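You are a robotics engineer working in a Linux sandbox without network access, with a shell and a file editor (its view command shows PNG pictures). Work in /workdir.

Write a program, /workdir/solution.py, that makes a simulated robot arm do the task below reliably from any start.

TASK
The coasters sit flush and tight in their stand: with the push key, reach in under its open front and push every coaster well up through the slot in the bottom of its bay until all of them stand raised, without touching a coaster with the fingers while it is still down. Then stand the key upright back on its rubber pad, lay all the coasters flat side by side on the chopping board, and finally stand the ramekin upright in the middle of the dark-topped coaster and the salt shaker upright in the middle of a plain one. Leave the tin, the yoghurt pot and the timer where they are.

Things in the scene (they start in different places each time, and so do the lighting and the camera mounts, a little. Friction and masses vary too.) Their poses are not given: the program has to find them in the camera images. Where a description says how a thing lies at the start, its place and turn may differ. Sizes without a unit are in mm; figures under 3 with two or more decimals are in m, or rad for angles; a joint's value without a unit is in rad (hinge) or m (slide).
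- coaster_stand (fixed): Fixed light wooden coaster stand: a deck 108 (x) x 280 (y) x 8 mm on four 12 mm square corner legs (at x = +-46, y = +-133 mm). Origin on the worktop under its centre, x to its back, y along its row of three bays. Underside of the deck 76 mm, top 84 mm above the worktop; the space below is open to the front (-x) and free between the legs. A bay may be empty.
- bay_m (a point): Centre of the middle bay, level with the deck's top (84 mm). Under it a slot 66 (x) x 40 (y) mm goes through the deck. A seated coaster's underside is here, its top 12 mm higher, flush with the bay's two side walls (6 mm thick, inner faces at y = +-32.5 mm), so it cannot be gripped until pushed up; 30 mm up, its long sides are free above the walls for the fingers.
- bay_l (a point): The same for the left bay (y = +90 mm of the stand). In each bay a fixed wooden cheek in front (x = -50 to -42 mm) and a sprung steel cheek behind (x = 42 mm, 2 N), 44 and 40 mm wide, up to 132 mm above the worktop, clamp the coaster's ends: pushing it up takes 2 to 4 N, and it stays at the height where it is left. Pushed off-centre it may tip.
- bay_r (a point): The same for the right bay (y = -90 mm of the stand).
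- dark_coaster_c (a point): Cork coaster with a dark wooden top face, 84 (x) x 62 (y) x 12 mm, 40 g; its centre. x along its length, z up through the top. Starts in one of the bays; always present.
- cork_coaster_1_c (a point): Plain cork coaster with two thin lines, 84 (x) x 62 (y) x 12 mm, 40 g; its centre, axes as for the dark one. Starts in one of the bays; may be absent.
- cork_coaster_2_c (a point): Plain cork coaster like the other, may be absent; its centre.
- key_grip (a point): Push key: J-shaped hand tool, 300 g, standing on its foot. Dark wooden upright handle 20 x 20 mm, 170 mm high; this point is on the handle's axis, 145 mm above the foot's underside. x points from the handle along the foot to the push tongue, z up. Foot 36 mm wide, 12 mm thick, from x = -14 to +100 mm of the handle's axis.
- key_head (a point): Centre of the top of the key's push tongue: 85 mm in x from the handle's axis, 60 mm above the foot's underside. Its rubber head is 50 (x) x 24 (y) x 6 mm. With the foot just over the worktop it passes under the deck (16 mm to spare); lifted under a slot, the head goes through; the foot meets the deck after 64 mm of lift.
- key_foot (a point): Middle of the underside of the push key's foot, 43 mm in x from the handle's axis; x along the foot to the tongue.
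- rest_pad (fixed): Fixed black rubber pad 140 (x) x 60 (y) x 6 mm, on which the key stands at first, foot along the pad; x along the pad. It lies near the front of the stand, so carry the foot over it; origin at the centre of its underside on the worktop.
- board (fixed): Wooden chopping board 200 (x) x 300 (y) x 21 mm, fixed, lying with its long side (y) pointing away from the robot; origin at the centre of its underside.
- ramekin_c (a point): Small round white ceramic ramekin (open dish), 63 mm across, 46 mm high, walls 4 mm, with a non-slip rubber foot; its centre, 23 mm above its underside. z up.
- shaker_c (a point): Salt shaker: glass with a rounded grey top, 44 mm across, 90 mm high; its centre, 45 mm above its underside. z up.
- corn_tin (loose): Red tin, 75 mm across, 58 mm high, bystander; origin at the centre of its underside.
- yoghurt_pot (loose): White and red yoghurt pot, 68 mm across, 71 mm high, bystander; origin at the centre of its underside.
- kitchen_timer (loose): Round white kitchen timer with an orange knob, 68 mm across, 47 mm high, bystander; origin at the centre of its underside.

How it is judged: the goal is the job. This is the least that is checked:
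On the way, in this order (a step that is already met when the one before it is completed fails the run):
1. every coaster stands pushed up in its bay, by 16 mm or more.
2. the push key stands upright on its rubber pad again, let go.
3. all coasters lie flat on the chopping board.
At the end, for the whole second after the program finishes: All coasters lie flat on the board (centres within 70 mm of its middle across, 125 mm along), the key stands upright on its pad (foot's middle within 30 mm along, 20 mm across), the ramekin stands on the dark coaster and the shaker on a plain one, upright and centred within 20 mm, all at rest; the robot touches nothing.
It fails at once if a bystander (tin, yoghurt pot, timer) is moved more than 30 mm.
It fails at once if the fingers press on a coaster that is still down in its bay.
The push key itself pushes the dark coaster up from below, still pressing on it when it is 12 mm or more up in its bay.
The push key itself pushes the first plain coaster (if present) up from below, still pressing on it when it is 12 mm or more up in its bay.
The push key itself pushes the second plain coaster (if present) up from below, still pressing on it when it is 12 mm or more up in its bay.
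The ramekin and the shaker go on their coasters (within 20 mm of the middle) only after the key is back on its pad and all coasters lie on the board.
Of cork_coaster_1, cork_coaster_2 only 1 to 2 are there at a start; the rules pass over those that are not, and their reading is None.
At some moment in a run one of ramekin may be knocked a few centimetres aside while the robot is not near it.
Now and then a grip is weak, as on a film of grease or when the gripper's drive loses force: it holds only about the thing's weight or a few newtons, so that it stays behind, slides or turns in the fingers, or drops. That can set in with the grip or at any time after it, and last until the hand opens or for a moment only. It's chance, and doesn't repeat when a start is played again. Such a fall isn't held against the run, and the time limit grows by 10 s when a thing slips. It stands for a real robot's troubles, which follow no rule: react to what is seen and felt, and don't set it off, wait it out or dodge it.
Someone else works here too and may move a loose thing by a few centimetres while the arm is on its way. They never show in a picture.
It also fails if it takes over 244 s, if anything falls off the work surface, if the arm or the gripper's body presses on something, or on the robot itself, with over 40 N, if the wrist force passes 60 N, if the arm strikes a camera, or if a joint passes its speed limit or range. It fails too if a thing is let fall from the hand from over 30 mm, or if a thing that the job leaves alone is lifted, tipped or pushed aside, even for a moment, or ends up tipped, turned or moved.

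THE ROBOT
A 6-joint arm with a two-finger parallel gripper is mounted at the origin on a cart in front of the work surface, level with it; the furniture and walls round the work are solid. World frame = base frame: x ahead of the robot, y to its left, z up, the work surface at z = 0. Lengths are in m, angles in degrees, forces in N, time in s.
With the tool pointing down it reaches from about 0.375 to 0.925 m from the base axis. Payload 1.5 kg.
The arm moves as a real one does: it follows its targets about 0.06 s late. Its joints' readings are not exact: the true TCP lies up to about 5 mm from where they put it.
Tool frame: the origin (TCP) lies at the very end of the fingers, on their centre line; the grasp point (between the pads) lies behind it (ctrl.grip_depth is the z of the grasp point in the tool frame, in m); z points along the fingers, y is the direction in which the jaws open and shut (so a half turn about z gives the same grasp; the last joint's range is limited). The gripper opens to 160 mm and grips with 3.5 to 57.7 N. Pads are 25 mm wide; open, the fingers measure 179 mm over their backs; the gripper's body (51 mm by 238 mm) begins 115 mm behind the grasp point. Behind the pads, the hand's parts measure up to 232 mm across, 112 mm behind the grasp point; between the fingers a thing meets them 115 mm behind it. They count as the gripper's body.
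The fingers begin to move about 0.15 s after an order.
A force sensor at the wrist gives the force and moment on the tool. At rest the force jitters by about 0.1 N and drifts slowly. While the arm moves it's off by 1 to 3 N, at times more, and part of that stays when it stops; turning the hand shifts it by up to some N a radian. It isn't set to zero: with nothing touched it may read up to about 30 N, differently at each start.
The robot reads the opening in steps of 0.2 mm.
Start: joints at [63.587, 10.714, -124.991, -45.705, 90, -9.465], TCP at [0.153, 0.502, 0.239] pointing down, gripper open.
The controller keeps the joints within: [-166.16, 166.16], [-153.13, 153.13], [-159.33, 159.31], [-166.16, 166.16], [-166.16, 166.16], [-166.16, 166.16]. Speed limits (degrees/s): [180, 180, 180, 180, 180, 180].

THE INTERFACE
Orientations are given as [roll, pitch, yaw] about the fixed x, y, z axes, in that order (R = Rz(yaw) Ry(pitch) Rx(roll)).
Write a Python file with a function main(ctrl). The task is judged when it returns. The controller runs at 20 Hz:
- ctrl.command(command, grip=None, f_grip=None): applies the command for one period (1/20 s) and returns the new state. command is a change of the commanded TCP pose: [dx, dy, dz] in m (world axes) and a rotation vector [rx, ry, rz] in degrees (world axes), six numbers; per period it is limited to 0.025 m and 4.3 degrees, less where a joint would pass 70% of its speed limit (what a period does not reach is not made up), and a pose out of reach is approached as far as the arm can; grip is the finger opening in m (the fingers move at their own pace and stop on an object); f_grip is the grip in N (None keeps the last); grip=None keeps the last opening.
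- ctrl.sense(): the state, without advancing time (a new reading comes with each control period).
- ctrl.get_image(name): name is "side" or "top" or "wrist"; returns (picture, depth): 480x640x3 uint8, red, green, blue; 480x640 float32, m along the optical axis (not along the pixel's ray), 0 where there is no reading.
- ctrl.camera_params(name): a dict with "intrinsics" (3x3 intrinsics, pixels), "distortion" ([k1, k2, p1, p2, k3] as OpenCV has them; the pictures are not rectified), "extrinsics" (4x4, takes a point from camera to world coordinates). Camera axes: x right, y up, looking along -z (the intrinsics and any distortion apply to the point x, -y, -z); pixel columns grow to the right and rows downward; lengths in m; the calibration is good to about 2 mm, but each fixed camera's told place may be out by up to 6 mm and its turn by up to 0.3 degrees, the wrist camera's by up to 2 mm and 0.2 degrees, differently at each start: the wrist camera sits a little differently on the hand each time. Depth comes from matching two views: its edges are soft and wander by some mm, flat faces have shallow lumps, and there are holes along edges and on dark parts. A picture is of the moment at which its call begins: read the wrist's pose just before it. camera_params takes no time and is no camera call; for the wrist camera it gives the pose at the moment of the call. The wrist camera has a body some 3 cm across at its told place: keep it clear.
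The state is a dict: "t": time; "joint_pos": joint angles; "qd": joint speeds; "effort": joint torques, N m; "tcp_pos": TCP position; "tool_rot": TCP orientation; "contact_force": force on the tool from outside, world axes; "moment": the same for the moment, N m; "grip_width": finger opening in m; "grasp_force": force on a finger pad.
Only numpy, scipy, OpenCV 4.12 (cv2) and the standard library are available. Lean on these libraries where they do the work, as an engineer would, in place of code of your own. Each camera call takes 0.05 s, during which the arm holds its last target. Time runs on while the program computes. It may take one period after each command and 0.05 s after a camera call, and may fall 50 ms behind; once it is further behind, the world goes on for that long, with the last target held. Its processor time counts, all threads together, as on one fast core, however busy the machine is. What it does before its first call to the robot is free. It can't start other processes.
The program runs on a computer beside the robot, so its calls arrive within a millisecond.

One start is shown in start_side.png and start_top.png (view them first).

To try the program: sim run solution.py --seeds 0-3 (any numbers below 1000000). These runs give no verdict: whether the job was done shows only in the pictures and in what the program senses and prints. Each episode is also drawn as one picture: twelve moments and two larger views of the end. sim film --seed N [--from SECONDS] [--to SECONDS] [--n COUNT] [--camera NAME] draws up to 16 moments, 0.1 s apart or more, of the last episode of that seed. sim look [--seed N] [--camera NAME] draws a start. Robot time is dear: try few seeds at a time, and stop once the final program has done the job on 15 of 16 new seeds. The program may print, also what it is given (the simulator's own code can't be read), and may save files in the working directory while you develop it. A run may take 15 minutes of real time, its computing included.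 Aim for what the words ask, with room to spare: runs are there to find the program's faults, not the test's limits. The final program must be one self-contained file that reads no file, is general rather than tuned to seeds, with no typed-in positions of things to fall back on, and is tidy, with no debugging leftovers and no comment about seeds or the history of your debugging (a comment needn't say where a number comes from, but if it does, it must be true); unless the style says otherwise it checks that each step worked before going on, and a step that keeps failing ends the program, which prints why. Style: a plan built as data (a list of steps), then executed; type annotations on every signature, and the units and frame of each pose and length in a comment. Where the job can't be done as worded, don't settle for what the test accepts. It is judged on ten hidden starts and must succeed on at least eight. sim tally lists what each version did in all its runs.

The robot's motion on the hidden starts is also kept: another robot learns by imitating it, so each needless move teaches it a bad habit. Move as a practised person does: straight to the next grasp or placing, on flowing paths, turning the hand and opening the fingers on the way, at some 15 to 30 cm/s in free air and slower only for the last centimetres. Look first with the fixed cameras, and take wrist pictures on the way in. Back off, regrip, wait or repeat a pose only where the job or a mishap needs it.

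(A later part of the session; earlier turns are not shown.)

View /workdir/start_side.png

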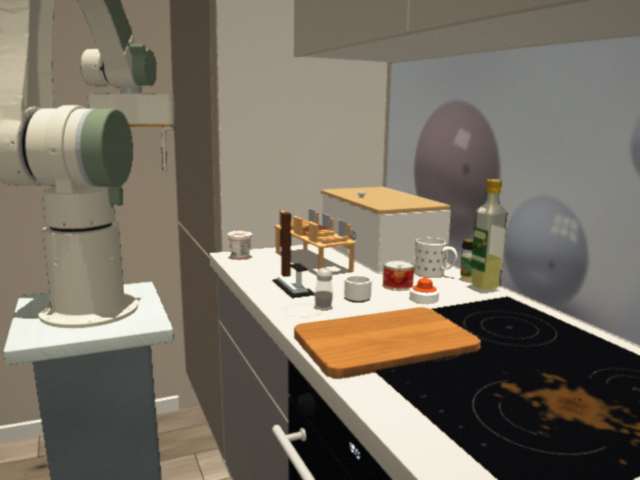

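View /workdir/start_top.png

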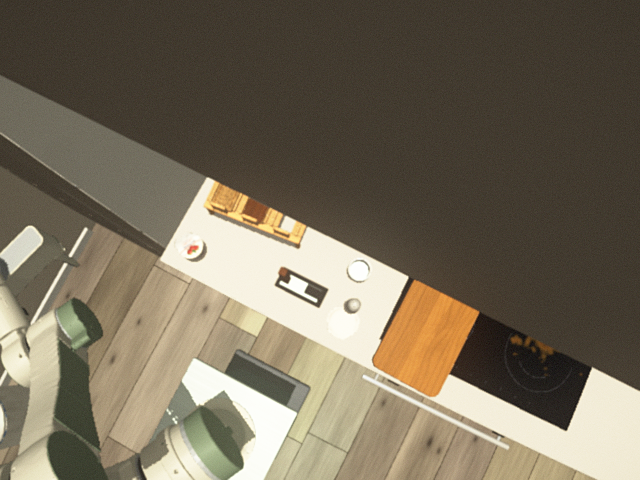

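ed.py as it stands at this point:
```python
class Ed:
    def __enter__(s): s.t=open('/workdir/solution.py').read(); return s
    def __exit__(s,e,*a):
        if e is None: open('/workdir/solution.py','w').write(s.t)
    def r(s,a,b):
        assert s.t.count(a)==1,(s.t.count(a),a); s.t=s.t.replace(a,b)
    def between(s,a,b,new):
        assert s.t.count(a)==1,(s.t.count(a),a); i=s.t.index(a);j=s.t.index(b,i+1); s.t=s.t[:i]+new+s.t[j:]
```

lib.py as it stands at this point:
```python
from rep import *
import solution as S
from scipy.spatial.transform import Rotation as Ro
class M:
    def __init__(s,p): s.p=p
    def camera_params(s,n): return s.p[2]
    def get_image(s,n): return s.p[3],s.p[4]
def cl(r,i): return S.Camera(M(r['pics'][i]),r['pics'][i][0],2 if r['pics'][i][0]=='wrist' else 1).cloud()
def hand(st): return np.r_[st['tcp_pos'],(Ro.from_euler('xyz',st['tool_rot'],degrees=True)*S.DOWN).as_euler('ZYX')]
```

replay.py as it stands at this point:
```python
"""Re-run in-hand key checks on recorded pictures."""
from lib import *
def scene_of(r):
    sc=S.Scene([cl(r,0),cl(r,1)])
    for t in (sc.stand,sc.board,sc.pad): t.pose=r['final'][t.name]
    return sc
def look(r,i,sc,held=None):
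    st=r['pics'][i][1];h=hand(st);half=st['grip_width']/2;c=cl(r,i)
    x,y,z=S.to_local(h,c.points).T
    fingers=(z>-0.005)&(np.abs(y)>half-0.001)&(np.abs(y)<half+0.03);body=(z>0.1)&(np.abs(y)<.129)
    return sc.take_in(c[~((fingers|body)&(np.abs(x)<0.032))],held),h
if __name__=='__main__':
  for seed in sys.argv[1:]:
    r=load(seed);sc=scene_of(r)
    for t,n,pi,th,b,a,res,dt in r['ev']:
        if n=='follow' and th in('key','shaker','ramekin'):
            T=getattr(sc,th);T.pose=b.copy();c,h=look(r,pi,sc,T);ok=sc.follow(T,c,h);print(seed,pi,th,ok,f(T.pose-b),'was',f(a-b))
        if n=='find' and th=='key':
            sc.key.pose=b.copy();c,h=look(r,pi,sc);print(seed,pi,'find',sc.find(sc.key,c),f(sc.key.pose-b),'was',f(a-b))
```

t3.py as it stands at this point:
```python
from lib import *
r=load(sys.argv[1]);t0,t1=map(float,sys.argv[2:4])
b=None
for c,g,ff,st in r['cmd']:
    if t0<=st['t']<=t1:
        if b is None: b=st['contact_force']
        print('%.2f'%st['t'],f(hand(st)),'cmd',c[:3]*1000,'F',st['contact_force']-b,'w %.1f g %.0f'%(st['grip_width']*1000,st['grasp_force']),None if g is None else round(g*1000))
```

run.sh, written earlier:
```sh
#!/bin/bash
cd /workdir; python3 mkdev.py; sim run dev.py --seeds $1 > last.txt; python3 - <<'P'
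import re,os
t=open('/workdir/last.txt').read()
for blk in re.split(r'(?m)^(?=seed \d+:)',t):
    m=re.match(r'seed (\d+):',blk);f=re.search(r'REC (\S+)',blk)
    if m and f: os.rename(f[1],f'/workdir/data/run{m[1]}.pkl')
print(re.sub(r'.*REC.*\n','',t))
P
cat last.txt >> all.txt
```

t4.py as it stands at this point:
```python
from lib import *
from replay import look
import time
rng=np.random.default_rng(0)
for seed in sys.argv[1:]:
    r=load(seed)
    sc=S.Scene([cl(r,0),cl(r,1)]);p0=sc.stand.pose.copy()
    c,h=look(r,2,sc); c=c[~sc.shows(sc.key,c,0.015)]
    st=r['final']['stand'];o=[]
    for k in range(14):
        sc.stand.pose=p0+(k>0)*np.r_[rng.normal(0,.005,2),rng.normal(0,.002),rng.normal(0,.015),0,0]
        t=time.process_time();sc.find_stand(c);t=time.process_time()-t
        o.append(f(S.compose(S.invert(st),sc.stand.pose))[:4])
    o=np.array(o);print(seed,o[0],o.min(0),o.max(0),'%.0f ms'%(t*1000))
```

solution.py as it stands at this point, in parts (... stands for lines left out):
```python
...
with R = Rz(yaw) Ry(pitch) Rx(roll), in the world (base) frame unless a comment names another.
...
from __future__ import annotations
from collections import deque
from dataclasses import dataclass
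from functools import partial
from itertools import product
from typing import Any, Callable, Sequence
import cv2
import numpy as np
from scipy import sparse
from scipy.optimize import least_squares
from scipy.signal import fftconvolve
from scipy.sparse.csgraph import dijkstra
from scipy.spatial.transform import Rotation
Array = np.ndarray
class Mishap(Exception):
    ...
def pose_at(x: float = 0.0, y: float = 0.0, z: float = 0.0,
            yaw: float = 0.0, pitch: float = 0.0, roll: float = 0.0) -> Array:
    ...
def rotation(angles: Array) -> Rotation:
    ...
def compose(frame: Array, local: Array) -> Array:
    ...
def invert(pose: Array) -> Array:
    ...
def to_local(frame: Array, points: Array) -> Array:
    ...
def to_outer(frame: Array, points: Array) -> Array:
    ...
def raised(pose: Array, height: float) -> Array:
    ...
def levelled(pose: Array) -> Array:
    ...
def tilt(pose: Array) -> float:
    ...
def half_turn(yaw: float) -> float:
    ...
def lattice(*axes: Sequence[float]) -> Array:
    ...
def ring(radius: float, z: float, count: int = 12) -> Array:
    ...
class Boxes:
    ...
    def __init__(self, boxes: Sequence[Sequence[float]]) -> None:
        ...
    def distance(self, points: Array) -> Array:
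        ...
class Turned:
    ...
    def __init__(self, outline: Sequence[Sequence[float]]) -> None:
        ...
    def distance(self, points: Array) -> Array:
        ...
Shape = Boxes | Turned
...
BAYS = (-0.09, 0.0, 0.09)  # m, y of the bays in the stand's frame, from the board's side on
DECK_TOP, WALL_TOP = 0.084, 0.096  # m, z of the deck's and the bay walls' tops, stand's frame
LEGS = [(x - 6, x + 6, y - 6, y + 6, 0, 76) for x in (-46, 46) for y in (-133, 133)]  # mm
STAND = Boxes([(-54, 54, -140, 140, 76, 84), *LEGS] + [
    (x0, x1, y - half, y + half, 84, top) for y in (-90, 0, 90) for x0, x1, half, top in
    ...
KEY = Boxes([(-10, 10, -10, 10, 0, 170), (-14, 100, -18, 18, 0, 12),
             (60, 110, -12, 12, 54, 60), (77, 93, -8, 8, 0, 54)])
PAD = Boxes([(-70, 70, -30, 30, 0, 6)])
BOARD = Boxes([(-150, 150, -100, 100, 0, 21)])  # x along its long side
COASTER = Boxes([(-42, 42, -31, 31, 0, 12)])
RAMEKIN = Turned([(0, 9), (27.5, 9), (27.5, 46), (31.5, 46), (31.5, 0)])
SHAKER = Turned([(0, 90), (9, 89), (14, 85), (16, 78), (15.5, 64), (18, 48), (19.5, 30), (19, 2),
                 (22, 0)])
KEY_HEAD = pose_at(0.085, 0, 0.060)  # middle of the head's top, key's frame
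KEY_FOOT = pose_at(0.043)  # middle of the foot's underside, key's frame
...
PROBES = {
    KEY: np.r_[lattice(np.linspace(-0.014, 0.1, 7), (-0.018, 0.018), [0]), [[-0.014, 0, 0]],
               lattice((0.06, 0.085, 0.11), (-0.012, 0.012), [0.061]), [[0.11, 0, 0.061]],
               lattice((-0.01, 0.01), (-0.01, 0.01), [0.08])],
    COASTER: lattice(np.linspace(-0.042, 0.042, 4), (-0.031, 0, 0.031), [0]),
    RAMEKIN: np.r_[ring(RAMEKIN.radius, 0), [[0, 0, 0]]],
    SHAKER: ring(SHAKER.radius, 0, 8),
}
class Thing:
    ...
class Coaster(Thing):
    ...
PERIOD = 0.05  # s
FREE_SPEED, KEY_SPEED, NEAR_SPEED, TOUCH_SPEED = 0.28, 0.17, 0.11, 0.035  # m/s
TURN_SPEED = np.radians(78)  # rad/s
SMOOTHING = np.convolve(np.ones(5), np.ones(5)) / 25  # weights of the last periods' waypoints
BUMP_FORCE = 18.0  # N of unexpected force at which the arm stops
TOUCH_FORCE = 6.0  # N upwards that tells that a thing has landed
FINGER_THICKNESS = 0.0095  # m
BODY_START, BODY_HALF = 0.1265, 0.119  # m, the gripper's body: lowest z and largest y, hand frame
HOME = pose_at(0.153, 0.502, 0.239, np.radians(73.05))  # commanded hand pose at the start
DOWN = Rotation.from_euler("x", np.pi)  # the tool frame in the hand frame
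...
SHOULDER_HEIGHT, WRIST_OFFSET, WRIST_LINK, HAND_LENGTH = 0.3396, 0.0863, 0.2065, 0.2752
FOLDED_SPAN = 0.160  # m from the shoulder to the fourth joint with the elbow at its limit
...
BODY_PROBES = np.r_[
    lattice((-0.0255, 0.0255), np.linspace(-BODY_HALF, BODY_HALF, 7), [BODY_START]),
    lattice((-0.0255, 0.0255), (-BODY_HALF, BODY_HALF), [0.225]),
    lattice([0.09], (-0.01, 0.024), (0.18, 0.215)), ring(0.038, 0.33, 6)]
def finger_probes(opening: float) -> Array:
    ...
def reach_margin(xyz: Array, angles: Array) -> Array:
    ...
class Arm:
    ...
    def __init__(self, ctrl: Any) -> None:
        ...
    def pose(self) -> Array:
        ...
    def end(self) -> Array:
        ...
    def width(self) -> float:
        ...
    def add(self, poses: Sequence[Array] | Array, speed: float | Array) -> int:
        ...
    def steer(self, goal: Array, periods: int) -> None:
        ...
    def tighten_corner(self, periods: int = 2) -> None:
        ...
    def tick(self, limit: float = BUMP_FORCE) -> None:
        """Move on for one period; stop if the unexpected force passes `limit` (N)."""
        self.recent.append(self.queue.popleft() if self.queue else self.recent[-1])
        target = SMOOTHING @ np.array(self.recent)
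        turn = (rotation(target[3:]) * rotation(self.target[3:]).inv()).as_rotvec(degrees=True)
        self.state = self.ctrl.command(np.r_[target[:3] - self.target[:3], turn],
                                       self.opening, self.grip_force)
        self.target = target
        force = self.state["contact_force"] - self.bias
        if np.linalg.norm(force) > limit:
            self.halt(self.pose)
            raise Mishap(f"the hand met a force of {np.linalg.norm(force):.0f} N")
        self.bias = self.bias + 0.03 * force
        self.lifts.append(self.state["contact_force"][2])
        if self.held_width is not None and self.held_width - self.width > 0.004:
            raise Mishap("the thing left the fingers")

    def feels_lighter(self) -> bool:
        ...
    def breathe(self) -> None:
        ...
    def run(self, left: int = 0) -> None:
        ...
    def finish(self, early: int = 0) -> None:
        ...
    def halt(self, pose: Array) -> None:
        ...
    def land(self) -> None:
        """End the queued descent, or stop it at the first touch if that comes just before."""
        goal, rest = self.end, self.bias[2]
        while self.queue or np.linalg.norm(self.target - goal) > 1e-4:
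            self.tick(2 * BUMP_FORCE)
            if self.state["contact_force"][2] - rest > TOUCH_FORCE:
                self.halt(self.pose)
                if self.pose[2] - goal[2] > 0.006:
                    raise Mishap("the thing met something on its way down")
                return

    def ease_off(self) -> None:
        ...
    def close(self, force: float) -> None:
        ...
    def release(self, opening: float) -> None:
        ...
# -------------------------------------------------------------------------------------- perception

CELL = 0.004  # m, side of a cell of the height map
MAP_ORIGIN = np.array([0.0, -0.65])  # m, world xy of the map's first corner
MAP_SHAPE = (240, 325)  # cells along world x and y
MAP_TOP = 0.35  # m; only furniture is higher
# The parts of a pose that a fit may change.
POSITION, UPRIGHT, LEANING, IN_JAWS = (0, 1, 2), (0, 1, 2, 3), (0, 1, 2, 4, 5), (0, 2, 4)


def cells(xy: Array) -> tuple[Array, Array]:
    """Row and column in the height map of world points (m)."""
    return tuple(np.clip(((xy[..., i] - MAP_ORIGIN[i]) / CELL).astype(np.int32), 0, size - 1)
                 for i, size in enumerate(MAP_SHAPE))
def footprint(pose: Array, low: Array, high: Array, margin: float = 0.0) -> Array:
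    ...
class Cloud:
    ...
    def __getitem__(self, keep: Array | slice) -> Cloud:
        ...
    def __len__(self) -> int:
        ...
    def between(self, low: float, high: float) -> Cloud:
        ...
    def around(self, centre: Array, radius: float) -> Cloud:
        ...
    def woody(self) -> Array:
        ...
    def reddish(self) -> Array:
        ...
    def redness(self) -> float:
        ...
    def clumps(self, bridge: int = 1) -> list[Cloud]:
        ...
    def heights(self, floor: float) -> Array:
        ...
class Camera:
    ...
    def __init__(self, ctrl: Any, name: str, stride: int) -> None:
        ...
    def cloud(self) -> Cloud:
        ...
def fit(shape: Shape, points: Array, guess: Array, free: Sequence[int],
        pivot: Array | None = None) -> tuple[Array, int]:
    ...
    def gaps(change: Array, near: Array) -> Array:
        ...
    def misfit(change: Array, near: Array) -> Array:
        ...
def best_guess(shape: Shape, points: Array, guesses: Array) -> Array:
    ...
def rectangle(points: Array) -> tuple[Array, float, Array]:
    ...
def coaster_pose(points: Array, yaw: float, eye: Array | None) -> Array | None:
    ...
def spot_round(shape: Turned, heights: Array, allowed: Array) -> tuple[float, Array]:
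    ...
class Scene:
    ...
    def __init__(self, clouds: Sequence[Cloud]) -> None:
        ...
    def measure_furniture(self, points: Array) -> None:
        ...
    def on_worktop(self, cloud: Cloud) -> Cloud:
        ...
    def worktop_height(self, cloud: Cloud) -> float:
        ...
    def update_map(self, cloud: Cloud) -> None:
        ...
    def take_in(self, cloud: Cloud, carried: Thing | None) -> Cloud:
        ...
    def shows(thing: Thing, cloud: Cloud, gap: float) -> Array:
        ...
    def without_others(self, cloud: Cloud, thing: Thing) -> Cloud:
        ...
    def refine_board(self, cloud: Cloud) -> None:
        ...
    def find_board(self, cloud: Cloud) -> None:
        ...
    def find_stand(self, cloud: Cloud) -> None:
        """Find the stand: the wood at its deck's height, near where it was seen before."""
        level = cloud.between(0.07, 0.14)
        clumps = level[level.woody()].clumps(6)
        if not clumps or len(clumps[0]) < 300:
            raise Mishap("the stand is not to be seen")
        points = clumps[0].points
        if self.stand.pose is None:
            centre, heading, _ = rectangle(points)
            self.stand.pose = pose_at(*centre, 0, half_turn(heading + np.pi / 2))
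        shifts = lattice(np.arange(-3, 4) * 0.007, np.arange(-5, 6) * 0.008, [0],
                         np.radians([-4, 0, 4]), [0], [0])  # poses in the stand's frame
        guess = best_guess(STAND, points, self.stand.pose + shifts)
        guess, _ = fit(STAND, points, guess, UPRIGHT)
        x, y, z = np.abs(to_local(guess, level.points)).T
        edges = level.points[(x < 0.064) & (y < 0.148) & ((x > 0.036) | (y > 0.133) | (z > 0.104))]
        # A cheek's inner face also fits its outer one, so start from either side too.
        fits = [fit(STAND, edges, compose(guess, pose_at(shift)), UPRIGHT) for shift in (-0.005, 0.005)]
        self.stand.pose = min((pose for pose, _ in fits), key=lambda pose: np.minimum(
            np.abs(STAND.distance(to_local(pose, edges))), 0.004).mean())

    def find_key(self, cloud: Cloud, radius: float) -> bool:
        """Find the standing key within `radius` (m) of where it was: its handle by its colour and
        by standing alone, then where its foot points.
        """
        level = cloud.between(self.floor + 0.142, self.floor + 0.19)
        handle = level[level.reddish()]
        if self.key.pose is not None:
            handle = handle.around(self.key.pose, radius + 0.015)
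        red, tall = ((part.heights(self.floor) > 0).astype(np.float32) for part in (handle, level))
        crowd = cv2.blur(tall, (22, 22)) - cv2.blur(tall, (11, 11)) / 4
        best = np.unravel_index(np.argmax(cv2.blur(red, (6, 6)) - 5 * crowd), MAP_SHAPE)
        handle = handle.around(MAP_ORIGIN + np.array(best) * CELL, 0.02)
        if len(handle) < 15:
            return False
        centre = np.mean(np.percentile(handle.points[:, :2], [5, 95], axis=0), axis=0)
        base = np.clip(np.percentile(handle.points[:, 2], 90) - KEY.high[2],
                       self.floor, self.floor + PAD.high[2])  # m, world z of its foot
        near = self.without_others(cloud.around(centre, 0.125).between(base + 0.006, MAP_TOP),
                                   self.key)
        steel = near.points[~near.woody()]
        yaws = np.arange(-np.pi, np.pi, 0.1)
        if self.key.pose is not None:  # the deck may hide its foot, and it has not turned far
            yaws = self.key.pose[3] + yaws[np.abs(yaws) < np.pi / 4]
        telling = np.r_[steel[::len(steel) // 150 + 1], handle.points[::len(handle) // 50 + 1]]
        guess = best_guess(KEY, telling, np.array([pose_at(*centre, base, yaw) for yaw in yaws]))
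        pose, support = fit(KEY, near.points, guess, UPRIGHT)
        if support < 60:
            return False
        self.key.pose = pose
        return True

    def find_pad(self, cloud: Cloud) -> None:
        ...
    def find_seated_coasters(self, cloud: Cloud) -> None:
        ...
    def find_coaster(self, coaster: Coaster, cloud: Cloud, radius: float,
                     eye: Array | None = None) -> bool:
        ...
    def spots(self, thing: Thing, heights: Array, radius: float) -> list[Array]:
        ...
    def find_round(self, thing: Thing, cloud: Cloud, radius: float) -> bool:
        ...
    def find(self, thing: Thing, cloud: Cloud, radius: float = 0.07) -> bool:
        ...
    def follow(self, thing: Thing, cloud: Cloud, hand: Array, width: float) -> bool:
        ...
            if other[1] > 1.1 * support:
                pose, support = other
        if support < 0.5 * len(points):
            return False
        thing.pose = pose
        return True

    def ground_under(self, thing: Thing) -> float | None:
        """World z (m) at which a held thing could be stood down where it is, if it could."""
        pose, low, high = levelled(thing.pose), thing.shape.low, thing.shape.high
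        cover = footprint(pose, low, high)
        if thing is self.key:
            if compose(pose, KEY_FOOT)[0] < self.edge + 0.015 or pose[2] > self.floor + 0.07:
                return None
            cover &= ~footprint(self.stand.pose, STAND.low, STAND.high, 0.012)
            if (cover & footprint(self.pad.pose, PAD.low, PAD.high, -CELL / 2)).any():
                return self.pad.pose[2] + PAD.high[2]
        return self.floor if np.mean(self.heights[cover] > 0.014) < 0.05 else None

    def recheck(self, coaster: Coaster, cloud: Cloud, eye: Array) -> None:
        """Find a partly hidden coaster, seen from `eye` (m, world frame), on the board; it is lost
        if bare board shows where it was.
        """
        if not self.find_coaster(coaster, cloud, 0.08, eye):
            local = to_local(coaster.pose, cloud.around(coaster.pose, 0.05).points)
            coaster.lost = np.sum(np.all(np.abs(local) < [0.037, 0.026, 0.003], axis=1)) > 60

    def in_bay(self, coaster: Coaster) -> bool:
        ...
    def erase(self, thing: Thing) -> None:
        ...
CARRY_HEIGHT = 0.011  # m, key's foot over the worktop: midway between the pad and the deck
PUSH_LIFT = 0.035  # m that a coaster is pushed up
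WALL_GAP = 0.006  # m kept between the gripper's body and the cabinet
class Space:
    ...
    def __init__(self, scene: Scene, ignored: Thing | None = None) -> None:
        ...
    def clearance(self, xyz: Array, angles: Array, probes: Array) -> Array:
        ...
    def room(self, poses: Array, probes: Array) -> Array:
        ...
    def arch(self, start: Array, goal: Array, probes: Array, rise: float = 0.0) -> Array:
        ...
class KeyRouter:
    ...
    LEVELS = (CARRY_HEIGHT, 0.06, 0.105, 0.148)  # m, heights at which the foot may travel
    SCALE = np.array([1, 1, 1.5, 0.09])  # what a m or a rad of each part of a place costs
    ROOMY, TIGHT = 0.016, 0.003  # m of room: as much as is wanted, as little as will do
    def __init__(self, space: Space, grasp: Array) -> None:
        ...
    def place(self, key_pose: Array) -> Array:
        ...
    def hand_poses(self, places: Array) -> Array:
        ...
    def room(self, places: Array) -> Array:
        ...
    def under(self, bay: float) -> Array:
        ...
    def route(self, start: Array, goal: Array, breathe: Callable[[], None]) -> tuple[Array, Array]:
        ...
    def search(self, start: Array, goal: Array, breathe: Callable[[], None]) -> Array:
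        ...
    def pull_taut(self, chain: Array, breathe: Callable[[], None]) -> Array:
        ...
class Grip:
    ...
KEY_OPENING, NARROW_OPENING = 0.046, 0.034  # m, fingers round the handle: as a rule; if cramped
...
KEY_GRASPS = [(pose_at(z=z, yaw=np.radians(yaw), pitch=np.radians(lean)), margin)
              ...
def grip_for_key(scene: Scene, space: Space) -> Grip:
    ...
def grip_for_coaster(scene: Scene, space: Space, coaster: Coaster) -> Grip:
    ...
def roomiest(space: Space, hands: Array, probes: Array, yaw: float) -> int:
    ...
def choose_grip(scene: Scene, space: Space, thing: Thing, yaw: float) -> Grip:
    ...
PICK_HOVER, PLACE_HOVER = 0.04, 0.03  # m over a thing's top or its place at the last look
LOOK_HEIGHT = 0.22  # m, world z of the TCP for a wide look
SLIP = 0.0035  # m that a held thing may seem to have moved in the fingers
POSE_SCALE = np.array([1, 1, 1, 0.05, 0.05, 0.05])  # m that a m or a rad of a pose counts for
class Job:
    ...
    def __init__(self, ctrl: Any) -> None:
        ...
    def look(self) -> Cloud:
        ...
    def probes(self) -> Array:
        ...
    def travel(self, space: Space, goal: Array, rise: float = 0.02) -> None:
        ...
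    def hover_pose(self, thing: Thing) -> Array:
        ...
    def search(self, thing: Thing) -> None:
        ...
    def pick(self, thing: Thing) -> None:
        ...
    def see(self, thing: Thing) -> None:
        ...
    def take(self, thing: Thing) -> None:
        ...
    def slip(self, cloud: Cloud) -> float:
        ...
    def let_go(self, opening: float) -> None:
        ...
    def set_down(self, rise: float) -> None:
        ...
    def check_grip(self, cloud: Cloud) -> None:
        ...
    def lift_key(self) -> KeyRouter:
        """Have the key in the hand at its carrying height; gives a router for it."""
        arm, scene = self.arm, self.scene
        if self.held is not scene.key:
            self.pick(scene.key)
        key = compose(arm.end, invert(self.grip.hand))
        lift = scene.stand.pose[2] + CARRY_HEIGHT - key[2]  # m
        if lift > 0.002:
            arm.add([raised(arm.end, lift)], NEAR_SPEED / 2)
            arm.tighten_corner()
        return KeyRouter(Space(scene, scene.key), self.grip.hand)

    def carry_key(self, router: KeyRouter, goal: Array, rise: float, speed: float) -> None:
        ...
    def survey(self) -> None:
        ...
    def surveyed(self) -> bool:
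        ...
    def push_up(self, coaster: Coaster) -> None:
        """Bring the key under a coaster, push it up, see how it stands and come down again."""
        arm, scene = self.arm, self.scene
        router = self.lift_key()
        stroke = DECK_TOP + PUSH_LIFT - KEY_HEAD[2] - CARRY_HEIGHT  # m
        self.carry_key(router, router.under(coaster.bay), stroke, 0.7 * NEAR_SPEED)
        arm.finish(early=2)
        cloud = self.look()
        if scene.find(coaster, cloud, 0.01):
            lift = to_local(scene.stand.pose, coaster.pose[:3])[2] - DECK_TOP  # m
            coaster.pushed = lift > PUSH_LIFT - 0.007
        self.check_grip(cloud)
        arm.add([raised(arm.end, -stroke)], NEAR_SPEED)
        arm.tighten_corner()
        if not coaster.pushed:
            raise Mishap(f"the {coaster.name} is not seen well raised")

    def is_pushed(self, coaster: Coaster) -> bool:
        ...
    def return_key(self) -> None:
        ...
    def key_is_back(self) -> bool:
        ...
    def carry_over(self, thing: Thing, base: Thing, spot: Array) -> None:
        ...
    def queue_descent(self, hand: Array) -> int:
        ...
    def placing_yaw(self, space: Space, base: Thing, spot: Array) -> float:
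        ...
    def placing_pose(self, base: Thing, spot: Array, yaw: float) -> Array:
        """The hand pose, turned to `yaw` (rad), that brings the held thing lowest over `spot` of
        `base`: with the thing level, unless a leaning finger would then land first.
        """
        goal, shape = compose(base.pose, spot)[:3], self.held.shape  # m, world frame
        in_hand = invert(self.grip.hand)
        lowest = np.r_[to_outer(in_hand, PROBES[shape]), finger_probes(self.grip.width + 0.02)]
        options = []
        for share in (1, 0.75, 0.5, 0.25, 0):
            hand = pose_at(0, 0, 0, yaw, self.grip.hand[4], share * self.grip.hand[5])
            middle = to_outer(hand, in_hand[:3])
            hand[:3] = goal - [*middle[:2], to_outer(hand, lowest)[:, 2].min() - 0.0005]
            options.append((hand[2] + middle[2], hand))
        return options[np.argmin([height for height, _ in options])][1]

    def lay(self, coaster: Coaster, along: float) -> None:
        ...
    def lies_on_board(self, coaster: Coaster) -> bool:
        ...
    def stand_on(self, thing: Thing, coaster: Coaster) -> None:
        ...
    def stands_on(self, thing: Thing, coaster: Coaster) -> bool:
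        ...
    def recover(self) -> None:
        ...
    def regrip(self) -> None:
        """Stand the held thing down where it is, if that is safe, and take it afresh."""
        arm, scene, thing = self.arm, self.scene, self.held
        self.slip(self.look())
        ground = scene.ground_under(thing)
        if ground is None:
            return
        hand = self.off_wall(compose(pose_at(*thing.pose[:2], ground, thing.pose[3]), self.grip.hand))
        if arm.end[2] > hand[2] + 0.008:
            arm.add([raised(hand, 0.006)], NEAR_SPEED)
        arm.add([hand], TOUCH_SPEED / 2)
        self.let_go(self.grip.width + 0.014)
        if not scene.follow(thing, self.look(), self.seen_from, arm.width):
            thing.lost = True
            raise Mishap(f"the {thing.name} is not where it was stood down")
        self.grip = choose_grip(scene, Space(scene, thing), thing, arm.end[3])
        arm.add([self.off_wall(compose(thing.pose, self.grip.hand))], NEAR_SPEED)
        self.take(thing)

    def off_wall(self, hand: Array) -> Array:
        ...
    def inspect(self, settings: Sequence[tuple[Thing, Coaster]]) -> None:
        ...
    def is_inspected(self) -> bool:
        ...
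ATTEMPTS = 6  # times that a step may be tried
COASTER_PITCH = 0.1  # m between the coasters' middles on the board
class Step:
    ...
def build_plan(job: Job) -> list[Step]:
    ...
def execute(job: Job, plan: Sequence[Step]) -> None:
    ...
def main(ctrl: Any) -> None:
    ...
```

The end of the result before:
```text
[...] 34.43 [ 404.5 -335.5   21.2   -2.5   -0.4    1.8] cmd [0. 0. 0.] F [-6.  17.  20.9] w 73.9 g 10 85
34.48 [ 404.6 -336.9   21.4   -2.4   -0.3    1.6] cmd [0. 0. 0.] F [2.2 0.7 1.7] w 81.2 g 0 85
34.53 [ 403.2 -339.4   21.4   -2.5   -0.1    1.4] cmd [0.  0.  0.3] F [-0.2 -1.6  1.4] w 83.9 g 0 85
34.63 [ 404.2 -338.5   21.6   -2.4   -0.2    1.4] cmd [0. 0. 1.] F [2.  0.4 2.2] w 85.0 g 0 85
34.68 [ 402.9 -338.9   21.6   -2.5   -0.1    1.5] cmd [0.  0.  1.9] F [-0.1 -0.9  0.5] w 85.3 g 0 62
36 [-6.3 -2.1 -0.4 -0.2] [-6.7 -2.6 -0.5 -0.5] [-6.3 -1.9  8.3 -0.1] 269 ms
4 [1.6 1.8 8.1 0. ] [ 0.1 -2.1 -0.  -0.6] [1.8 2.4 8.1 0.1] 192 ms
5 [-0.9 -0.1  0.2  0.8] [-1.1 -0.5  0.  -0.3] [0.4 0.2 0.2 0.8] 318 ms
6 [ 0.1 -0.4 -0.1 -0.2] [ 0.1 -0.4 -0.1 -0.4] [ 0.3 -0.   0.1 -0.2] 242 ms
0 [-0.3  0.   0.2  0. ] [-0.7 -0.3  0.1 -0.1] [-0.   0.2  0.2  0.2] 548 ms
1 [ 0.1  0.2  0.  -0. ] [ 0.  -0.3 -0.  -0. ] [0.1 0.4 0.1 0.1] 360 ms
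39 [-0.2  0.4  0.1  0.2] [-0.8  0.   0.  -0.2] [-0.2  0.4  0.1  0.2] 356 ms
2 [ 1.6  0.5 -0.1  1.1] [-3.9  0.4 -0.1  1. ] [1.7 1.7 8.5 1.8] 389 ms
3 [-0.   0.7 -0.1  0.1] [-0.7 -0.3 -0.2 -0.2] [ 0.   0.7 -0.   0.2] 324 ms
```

```bash
cd /workdir && python3 - <<'E'
import sys;sys.path.insert(0,'/workdir')
from ed import Ed
with Ed() as e:
    e.between("        shifts = lattice(np.arange(-3, 4) * 0.007","    def find_key",'''        self.stand.pose[2] = self.floor
        shifts = lattice(np.arange(-3, 4) * 0.007, np.arange(-5, 6) * 0.008, [0],
                         np.radians([-4, 0, 4]), [0], [0])  # poses in the stand's frame
        guess = best_guess(STAND, points, self.stand.pose + shifts)
        guess, _ = fit(STAND, points[::len(points) // 1000 + 1], guess, LEVEL)
        x, y, z = np.abs(to_local(guess, level.points)).T
        edges = level.points[(x < 0.064) & (y < 0.148) & ((x > 0.047) | (y > 0.133) | (z > 0.104))]
        # The fit may have laid the outer face of a cheek on the inner one, so try either side.
        guess = best_guess(STAND, edges, guess + np.outer(np.arange(-5, 6), pose_at(0.002)))
        self.stand.pose, _ = fit(STAND, edges[::len(edges) // 1400 + 1], guess, UPRIGHT)

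''')
    e.r("POSITION, UPRIGHT, LEANING, IN_JAWS = (0, 1, 2), (0, 1, 2, 3), (0, 1, 2, 4, 5), (0, 2, 4)",
        "POSITION, LEVEL, UPRIGHT = (0, 1, 2), (0, 1, 3), (0, 1, 2, 3)\nLEANING, IN_JAWS = (0, 1, 2, 4, 5), (0, 2, 4)")
E
sed -i "s/'%.0f ms'%(t\*1000))/'%.0f ms'%(t*1000),'floor-z %.1f'%((sc.floor-st[2])*1000))/" t4.py; OMP_NUM_THREADS=1 python3 t4.py 36 4 5 6 0 1 39 2 3
```

```text
36 [-6.4 -2.5 -0.4 -0.2] [-6.5 -2.5 -0.5 -0.2] [-3.7 -1.3 -0.3  1.9] 201 ms floor-z -0.9
4 [0.  0.2 0.1 0.1] [-0.1 -0.1  0.  -0.1] [0.  0.2 0.1 0.1] 160 ms floor-z -0.6
5 [ 0.2  0.2 -0.  -0.1] [-1.1 -0.2 -0.  -0.1] [0.2 0.3 0.1 0.9] 259 ms floor-z -1.0
6 [ 0.1 -0.4 -0.1 -0.1] [ 0.  -0.4 -0.1 -0.1] [ 0.2  0.   0.1 -0. ] 252 ms floor-z -0.0
0 [-1.1 -0.   0.1 -0.7] [-1.1 -0.2  0.  -0.8] [0.1 0.1 0.1 0.1] 202 ms floor-z -0.6
1 [ 0.   0.  -0.1  0. ] [ 0.   0.  -0.1  0. ] [ 0.   0.  -0.1  0. ] 190 ms floor-z -0.3
39 [0.1 0.5 0.  0.1] [-0.3  0.  -0.  -0.1] [0.1 0.6 0.1 0.1] 184 ms floor-z -1.1
2 [ 1.9  0.7 -0.   1. ] [ 1.7  0.4 -0.   0.9] [2.  0.7 0.  1.1] 147 ms floor-z -0.4
3 [ 0.2 -0.1  0.   0. ] [ 0.  -0.1 -0.  -0. ] [0.2 0.7 0.1 0.2] 164 ms floor-z 0.1
```

```bash
cd /workdir && cat > t5.py <<'E'
from lib import *
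from replay import look
import cProfile,pstats
r=load('5')
sc=S.Scene([cl(r,0),cl(r,1)]);p0=sc.stand.pose.copy()
c,h=look(r,2,sc); c=c[~sc.shows(sc.key,c,0.015)]
def go():
    for i in range(10): sc.stand.pose=p0.copy();sc.find_stand(c)
cProfile.run('go()','p.out');pstats.Stats('p.out').sort_stats('cumtime').print_stats(10)
for t,n,pi,th,b,a,res,dt in r['ev'][:8]: print(t,n,dt)
E
OMP_NUM_THREADS=1 python3 t5.py | cut -c1-150; uptime; nproc
```

```text
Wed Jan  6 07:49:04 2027    p.out

         119434 function calls (119234 primitive calls) in 1.562 seconds

   Ordered by: cumulative time
   List reduced from 202 to 10 due to restriction <10>

   ncalls  tottime  percall  cumtime  percall filename:lineno(function)
        1    0.000    0.000    1.562    1.562 {built-in method builtins.exec}
        1    0.000    0.000    1.562    1.562 <string>:1(<module>)
        1    0.000    0.000    1.562    1.562 /workdir/t5.py:7(go)
       10    0.007    0.001    1.561    0.156 /workdir/solution.py:651(find_stand)
       20    0.008    0.000    0.903    0.045 /workdir/solution.py:466(fit)
      890    0.443    0.000    0.817    0.001 /workdir/solution.py:108(distance)


0.35 __init__ 0.031540161000000566
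0.35 arch 0.004910698999999852
0.35 arch 0.004863857000000138
2.6 take_in 0.0219861400000001
2.7 find 0.02631709499999957
2.7 __init__ 0.026342466999999203
2.75 __init__ 0.02694230500000039
2.75 arch 0.005038908999999592
 07:49:05 up  1:12,  0 users,  load average: 0.73, 1.22, 1.45
4
```

```bash
cd /workdir && python3 - <<'E'
import sys;sys.path.insert(0,'/workdir')
from ed import Ed
with Ed() as e:
    e.r('''        guess = best_guess(STAND, edges, guess + np.outer(np.arange(-5, 6), pose_at(0.002)))
''','''        shifts = lattice(np.arange(-4, 5) * 0.002, [0], [0], np.radians([-1.5, 0, 1.5]), [0], [0])
        guess = best_guess(STAND, edges, guess + shifts)
''')
    e.r('''                self.halt(self.pose)
                if self.pose[2] - goal[2] > 0.006:''','''                self.halt(raised(self.pose, 0.0008))
                if self.pose[2] - goal[2] > 0.006:''')
    e.r('''        lowest = np.r_[to_outer(in_hand, PROBES[shape]), finger_probes(self.grip.width + 0.02)]
''','''        lowest = np.r_[to_outer(in_hand, PROBES[shape]),
                       finger_probes(self.grip.width + 0.02) - [0, 0, 0.0015]]
''')
    e.between("    def ground_under(self","    def recheck(self",'''    def resting_pose(self, thing: Thing) -> Array | None:
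        """The pose in which a held thing could be stood down about where it is, if it could."""
        pose = pose_at(*thing.pose[:2], self.floor, thing.pose[3])
        if thing is self.key:
            head = compose(thing.pose, KEY_HEAD)
            for bay in BAYS:  # a head that has gone up through a slot comes down through its middle
                slot = compose(self.stand.pose, pose_at(0, bay, DECK_TOP))
                if np.hypot(*(head - slot)[:2]) < 0.035 and head[2] > slot[2] - 0.01:
                    pose[:2] += (slot - compose(pose, KEY_HEAD))[:2]
        cover = footprint(pose, thing.shape.low, thing.shape.high)
        if thing is self.key:
            if compose(pose, KEY_FOOT)[0] < self.edge + 0.015 or thing.pose[2] > self.floor + 0.07:
                return None
            cover &= ~footprint(self.stand.pose, STAND.low, STAND.high, 0.012)
            if (cover & footprint(self.pad.pose, PAD.low, PAD.high, -CELL / 2)).any():
                return raised(pose, self.pad.pose[2] + PAD.high[2] - self.floor)
        return pose if np.mean(self.heights[cover] > 0.014) < 0.05 else None

''')
    e.between("        ground = scene.ground_under(thing)","        arm.add([hand], TOUCH_SPEED / 2)",'''        rest = scene.resting_pose(thing)
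        if rest is None:
            return
        hand = self.off_wall(compose(rest, self.grip.hand))
        height = thing.pose[2] - rest[2]  # m
        if height > 0.008:
            arm.add([raised(hand, height), raised(hand, 0.006)], NEAR_SPEED / 2)
''')
    e.between("        self.carry_key(router, router.under(coaster.bay)","        arm.tighten_corner()\n        if not coaster.pushed",'''        place = router.under(coaster.bay)
        self.carry_key(router, place, stroke, 0.7 * NEAR_SPEED)
        arm.finish(early=2)
        cloud = self.look()
        if scene.find(coaster, cloud, 0.01):
            offset = coaster.pose - compose(scene.stand.pose, pose_at(0, coaster.bay, DECK_TOP))
            coaster.pushed = offset[2] > PUSH_LIFT - 0.007
            if coaster.pushed and 0.006 < np.hypot(*offset[:2]) < 0.015:  # the bay is where it is
                scene.stand.pose[:2] += 0.7 * offset[:2]
        self.check_grip(cloud)
        low = router.hand_poses(place[None])[0]
        arm.add([raised(low, stroke - 0.012), low], NEAR_SPEED)
''')
E
OMP_NUM_THREADS=1 python3 t4.py 36 2 5; ./run.sh 36,8,30,32
```

```text
36 [-6.4 -2.5 -0.4 -0.2] [-6.5 -2.5 -0.5 -0.2] [-6.4 -1.9 -0.3 -0.1] 188 ms floor-z -0.9
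2 [2.  0.4 0.  1. ] [ 1.9  0.2 -0.1  0.8] [2.3 0.7 0.  1. ] 184 ms floor-z -0.4
5 [-1.  -0.   0.   0.8] [-1.1 -0.2 -0.  -0.1] [0.2 0.7 0.2 0.9] 148 ms floor-z -1.0
seed 36: ran (52.38 s, 0.73 s of it while the program computed)
  peaks (forces smoothed over 0.04 s; joint_speed as a share of its limit): {'wrist_N': 7.91, 'joint_speed': 0.41}
  printed:
       0.0 s  survey the stand on the way to the key
       2.4 s  push up the dark coaster
      12.5 s  push up the plain coaster from bay 2
      14.8 s  stand the key on its pad
      24.3 s  lay the plain coaster from bay 2 on the board
      29.8 s  lay the dark coaster on the board
      37.0 s  stand the shaker on the plain coaster from bay 2
      39.9 s  mishap: the shaker has slipped in the fingers
      42.3 s  stand the shaker on the plain coaster from bay 2
      45.0 s  stand the ramekin on the dark coaster
      49.9 s  inspect the result
      50.7 s  done
seed 8: ran (52.63 s, 0.68 s of it while the program computed)
  peaks (forces smoothed over 0.04 s; joint_speed as a share of its limit): {'wrist_N': 7.44, 'joint_speed': 0.52}; upsets: ['ramekin was moved 16 mm at 19.9 s', 'ramekin knocked at 24.0 s']
  printed:
       0.0 s  survey the stand on the way to the key
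       2.7 s  push up the plain coaster from bay 3
       8.4 s  push up the plain coaster from bay 2
      10.6 s  push up the dark coaster
      12.9 s  stand the key on its pad
      17.2 s  lay the dark coaster on the board
      22.4 s  lay the plain coaster from bay 2 on the board
      29.2 s  lay the plain coaster from bay 3 on the board
      36.7 s  stand the shaker on the plain coaster from bay 2
      39.6 s  mishap: the shaker has slipped in the fingers
      42.0 s  stand the shaker on the plain coaster from bay 2
      44.3 s  stand the ramekin on the dark coaster
      50.1 s  inspect the result
      50.9 s  done
seed 30: ran (49.43 s, 0.63 s of it while the program computed)
  peaks (forces smoothed over 0.04 s; joint_speed as a share of its limit): {'wrist_N': 9.75, 'joint_speed': 0.63}
  printed:
       0.0 s  survey the stand on the way to the key
       2.4 s  push up the plain coaster from bay 3
      12.7 s  push up the dark coaster
      15.0 s  stand the key on its pad
      24.0 s  lay the dark coaster on the board
      29.5 s  lay the plain coaster from bay 3 on the board
      36.8 s  stand the shaker on the plain coaster from bay 3
      41.5 s  stand the ramekin on the dark coaster
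      47.0 s  inspect the result
      47.8 s  done
seed 32: ran (56.08 s, 0.68 s of it while the program computed)
  peaks (forces smoothed over 0.04 s; joint_speed as a share of its limit): {'wrist_N': 9.32, 'joint_speed': 0.52}; upsets: ['ramekin knocked at 21.8 s']
  printed:
       0.0 s  survey the stand on the way to the key
       2.4 s  push up the dark coaster
       9.9 s  push up the plain coaster from bay 2
      12.2 s  push up the plain coaster from bay 1
      14.5 s  stand the key on its pad
      20.5 s  lay the plain coaster from bay 1 on the board
      25.7 s  lay the plain coaster from bay 2 on the board
      32.0 s  lay the dark coaster on the board
      38.9 s  stand the shaker on the plain coaster from bay 1
      41.8 s  mishap: the shaker has slipped in the fingers
      44.1 s  stand the shaker on the plain coaster from bay 1
      46.7 s  stand the ramekin on the dark coaster
      53.6 s  inspect the result
      54.3 s  done
seed 8 drawn, picture: /workdir/pics/film_64_8.png
seed 30 drawn, picture: /workdir/pics/film_64_30.png
seed 32 drawn, picture: /workdir/pics/film_64_32.png
seed 36 drawn, picture: /workdir/pics/film_64_36.png
4 run
```

```bash
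cd /workdir && for s in 8 32; do python3 rep.py $s 37 46 | grep shaker -A1| cut -c1-150; done;  python3 rep.py 36 37 45 | cut -c1-150; python3 t3.py 36 39.0 39.9
```

View /workdir/m2.png

```text
 38.07 find    pic24  shaker                   [ 530.6 -173.4   -1.7    0.     0.     0. ] d [ 0.6  2.6 -1.3  0.   0.   0. ] True 61ms
 39.62 follow  pic25  shaker                   [ 535.3 -173.4   12.1    0.1   -4.     0.4] d [ 4.5  0.3  0.8 -0.  -4.1  0.2] True 59ms
 39.62 slip    pic25  None                     None d None 5.1 61ms
 39.92 follow  pic26  shaker                   [ 541.  -184.8   27.3    0.    -4.2    0.3] d [ 0.1  0.   0.  -0.  -0.1  0. ] True 34ms
 39.92 slip    pic26  None                     None d None 0.1 35ms
 41.37 follow  pic27  shaker                   [ 541.1 -184.6   -1.3    0.    -3.6    0.2] d [ 0.2  0.  -0.4 -0.  -3.6  0.2] True 44ms
 42.47 follow  pic28  shaker                   [ 541.4 -185.6   12.6    0.    -4.7    0.4] d [ 1.1  0.1  0.9 -0.  -1.4  0.1] True 40ms
 42.47 slip    pic28  None                     None d None 1.8 42ms
 43.32 follow  pic29  shaker                   [ 605.3 -329.7   72.2   -0.1   -1.4    0. ] d [ 0.8  0.   0.9  0.  -1.   0.1] True 39ms
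 43.32 slip    pic29  None                     None d None 1.5 41ms
--
 44.32 find    pic30  shaker                   [ 606.8 -341.3   31.     0.     0.     0. ] d [-3.4  1.  -0.7  0.  -0.  -0. ] True 52ms
 40.23 find    pic25  shaker                   [ 376.5 -230.5   -0.4    0.     0.     0. ] d [ 2.5 -2.5 -1.3  0.   0.   0. ] True 55ms
 41.78 follow  pic26  shaker                   [ 378.3 -231.4   11.4    0.    -1.9   -2.4] d [ 2.4 -2.8  0.6  0.  -2.4 -2.8] True 37ms
 41.78 slip    pic26  None                     None d None 4.2 39ms
 42.08 follow  pic27  shaker                   [ 390.1 -237.4   25.1    0.2   -2.4   -2.9] d [ 0.2 -0.3  0.1  0.  -0.2 -0.3] True 30ms
 42.08 slip    pic27  None                     None d None 0.4 32ms
 43.43 follow  pic28  shaker                   [ 389.9 -237.    -0.1    0.2   -2.3   -2.7] d [-0.1  0.1 -1.   0.1 -2.3 -2.7] True 51ms
 44.58 follow  pic29  shaker                   [ 389.7 -236.5   14.8    0.2   -2.    -2.6] d [ 0.3 -0.6  1.3  0.  -0.1 -0.1] True 36ms
 44.58 slip    pic29  None                     None d None 1.5 37ms
 45.73 follow  pic30  shaker                   [ 596.8 -349.3   72.1    0.2    0.    -0.1] d [ 0.3 -0.5  1.2  0.  -0.  -0. ] True 49ms
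 45.73 slip    pic30  None                     None d None 1.4 50ms
 38.38 find    pic18  shaker                   [ 402.1 -137.2   -2.7    0.     0.     0. ] d [ 4.1  2.8 -1.3  0.   0.   0. ] True 54ms
 39.92 follow  pic19  shaker                   [ 404.  -137.    11.4    0.1   -2.9    2. ] d [ 3.   1.7  1.5 -0.1 -3.2  1.8] True 46ms
 39.92 slip    pic19  None                     None d None 4.5 48ms
 40.23 follow  pic20  shaker                   [ 406.1 -149.7   24.4   -0.    -3.1    1.9] d [ 0.1  0.1  0.   0.   0.  -0. ] True 38ms
 40.23 slip    pic20  None                     None d None 0.1 39ms
 41.62 follow  pic21  shaker                   [ 405.7 -149.7   -1.6   -0.1   -5.2    3. ] d [-0.5 -0.3 -0.2 -0.1 -5.2  3. ] True 57ms
 42.73 follow  pic22  shaker                   [ 406.9 -148.3   13.3    0.2   -2.5    1.8] d [ 1.8  1.   1.1  0.1  2.5 -1.4] True 59ms
 42.73 slip    pic22  None                     None d None 3.0 61ms
 43.98 follow  pic23  shaker                   [ 536.  -358.5   69.9    0.1    2.3   -1.1] d [ 1.9  1.1  0.9 -0.   2.5 -1.4] True 55ms
 43.98 slip    pic23  None                     None d None 3.0 56ms
 43.98 find_coaster pic23  plain coaster from bay 2 [ 549.2 -368.1   18.5   -1.8   -0.1    0.4] d [ 0.3  0.9 -0.1  0.2  0.2  0.1] True 17ms
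 44.98 find    pic24  shaker                   [ 543.3 -368.1   30.     0.     0.     0. ] d [-5.5 -0.4 -0.4 -0.1 -0.  -0. ] True 48ms
39.02 [ 402.3 -137.9   38.5   30.     0.1    0. ] cmd [ 0.  0. -7.] F [0. 0. 0.] w 62.0 g 0 62
39.08 [ 402.1 -137.8   31.    30.     0.1    0.1] cmd [ 0.   0.  -6.1] F [0.2 0.3 0.4] w 62.0 g 0 62
39.12 [ 401.9 -137.7   24.3   30.     0.1    0.1] cmd [ 0.   0.  -4.8] F [ 0.3 -0.5  0.9] w 62.0 g 0 62
39.17 [ 401.6 -137.6   18.9   30.     0.2    0.2] cmd [ 0.   0.  -3.2] F [ 1.3  1.1 -0.7] w 62.0 g 0 0
39.23 [ 401.4 -137.4   15.2   30.     0.2    0.2] cmd [ 0.   0.  -1.9] F [ 0.7  0.5 -0.9] w 62.0 g 0 0
39.27 [ 401.4 -137.4   13.3   30.     0.2    0.2] cmd [ 0.  0. -1.] F [ 0.5  0.6 -0.4] w 62.0 g 0 0
39.33 [ 401.7 -137.6   13.    30.     0.1    0.1] cmd [ 0.   0.  -0.3] F [ 0.5  1.1 -0.6] w 57.7 g 0 0
39.38 [ 402.4 -137.8   13.7   30.     0.     0. ] cmd [0. 0. 0.] F [1.  1.2 0.2] w 49.5 g 0 0
39.42 [ 403.  -137.9   14.3   30.    -0.    -0.1] cmd [0. 0. 0.] F [ 1.3  1.  -0.8] w 42.0 g 25 0
39.48 [ 403.1 -137.9   14.8   30.    -0.    -0.1] cmd [0. 0. 0.] F [ 1.2  0.5 -0.8] w 41.7 g 25 0
39.52 [ 403.1 -137.8   15.2   30.    -0.1   -0.1] cmd [0.  0.  0.2] F [ 1.1  0.8 -0.8] w 41.7 g 25 0
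39.58 [ 403.  -137.7   15.5   30.    -0.1   -0.1] cmd [0.  0.  0.7] F [ 0.6  1.1 -1.4] w 41.7 g 25 0
39.62 [ 402.8 -137.6   16.1   30.    -0.    -0.1] cmd [0.  0.  1.4] F [ 1.   0.6 -1.6] w 41.7 g 25 0
39.67 [ 402.4 -137.3   17.1   30.    -0.    -0. ] cmd [ 0.  -0.3  2.6] F [ 1.7  0.5 -1.8] w 41.7 g 25 0
39.73 [ 401.8 -137.    19.    30.     0.1    0.1] cmd [ 0.1 -1.1  4. ] F [ 0.1  0.7 -1.7] w 41.7 g 25 0
39.77 [ 401.5 -137.    22.4   30.1    0.1    0.2] cmd [ 0.2 -2.4  5. ] F [ 0.4  2.5 -2.4] w 41.7 g 25 0
39.83 [ 401.6 -138.6   27.3   30.2    0.1    0.2] cmd [ 0.4 -4.3  5.7] F [ 0.2  2.9 -1.9] w 41.7 g 25 0
```

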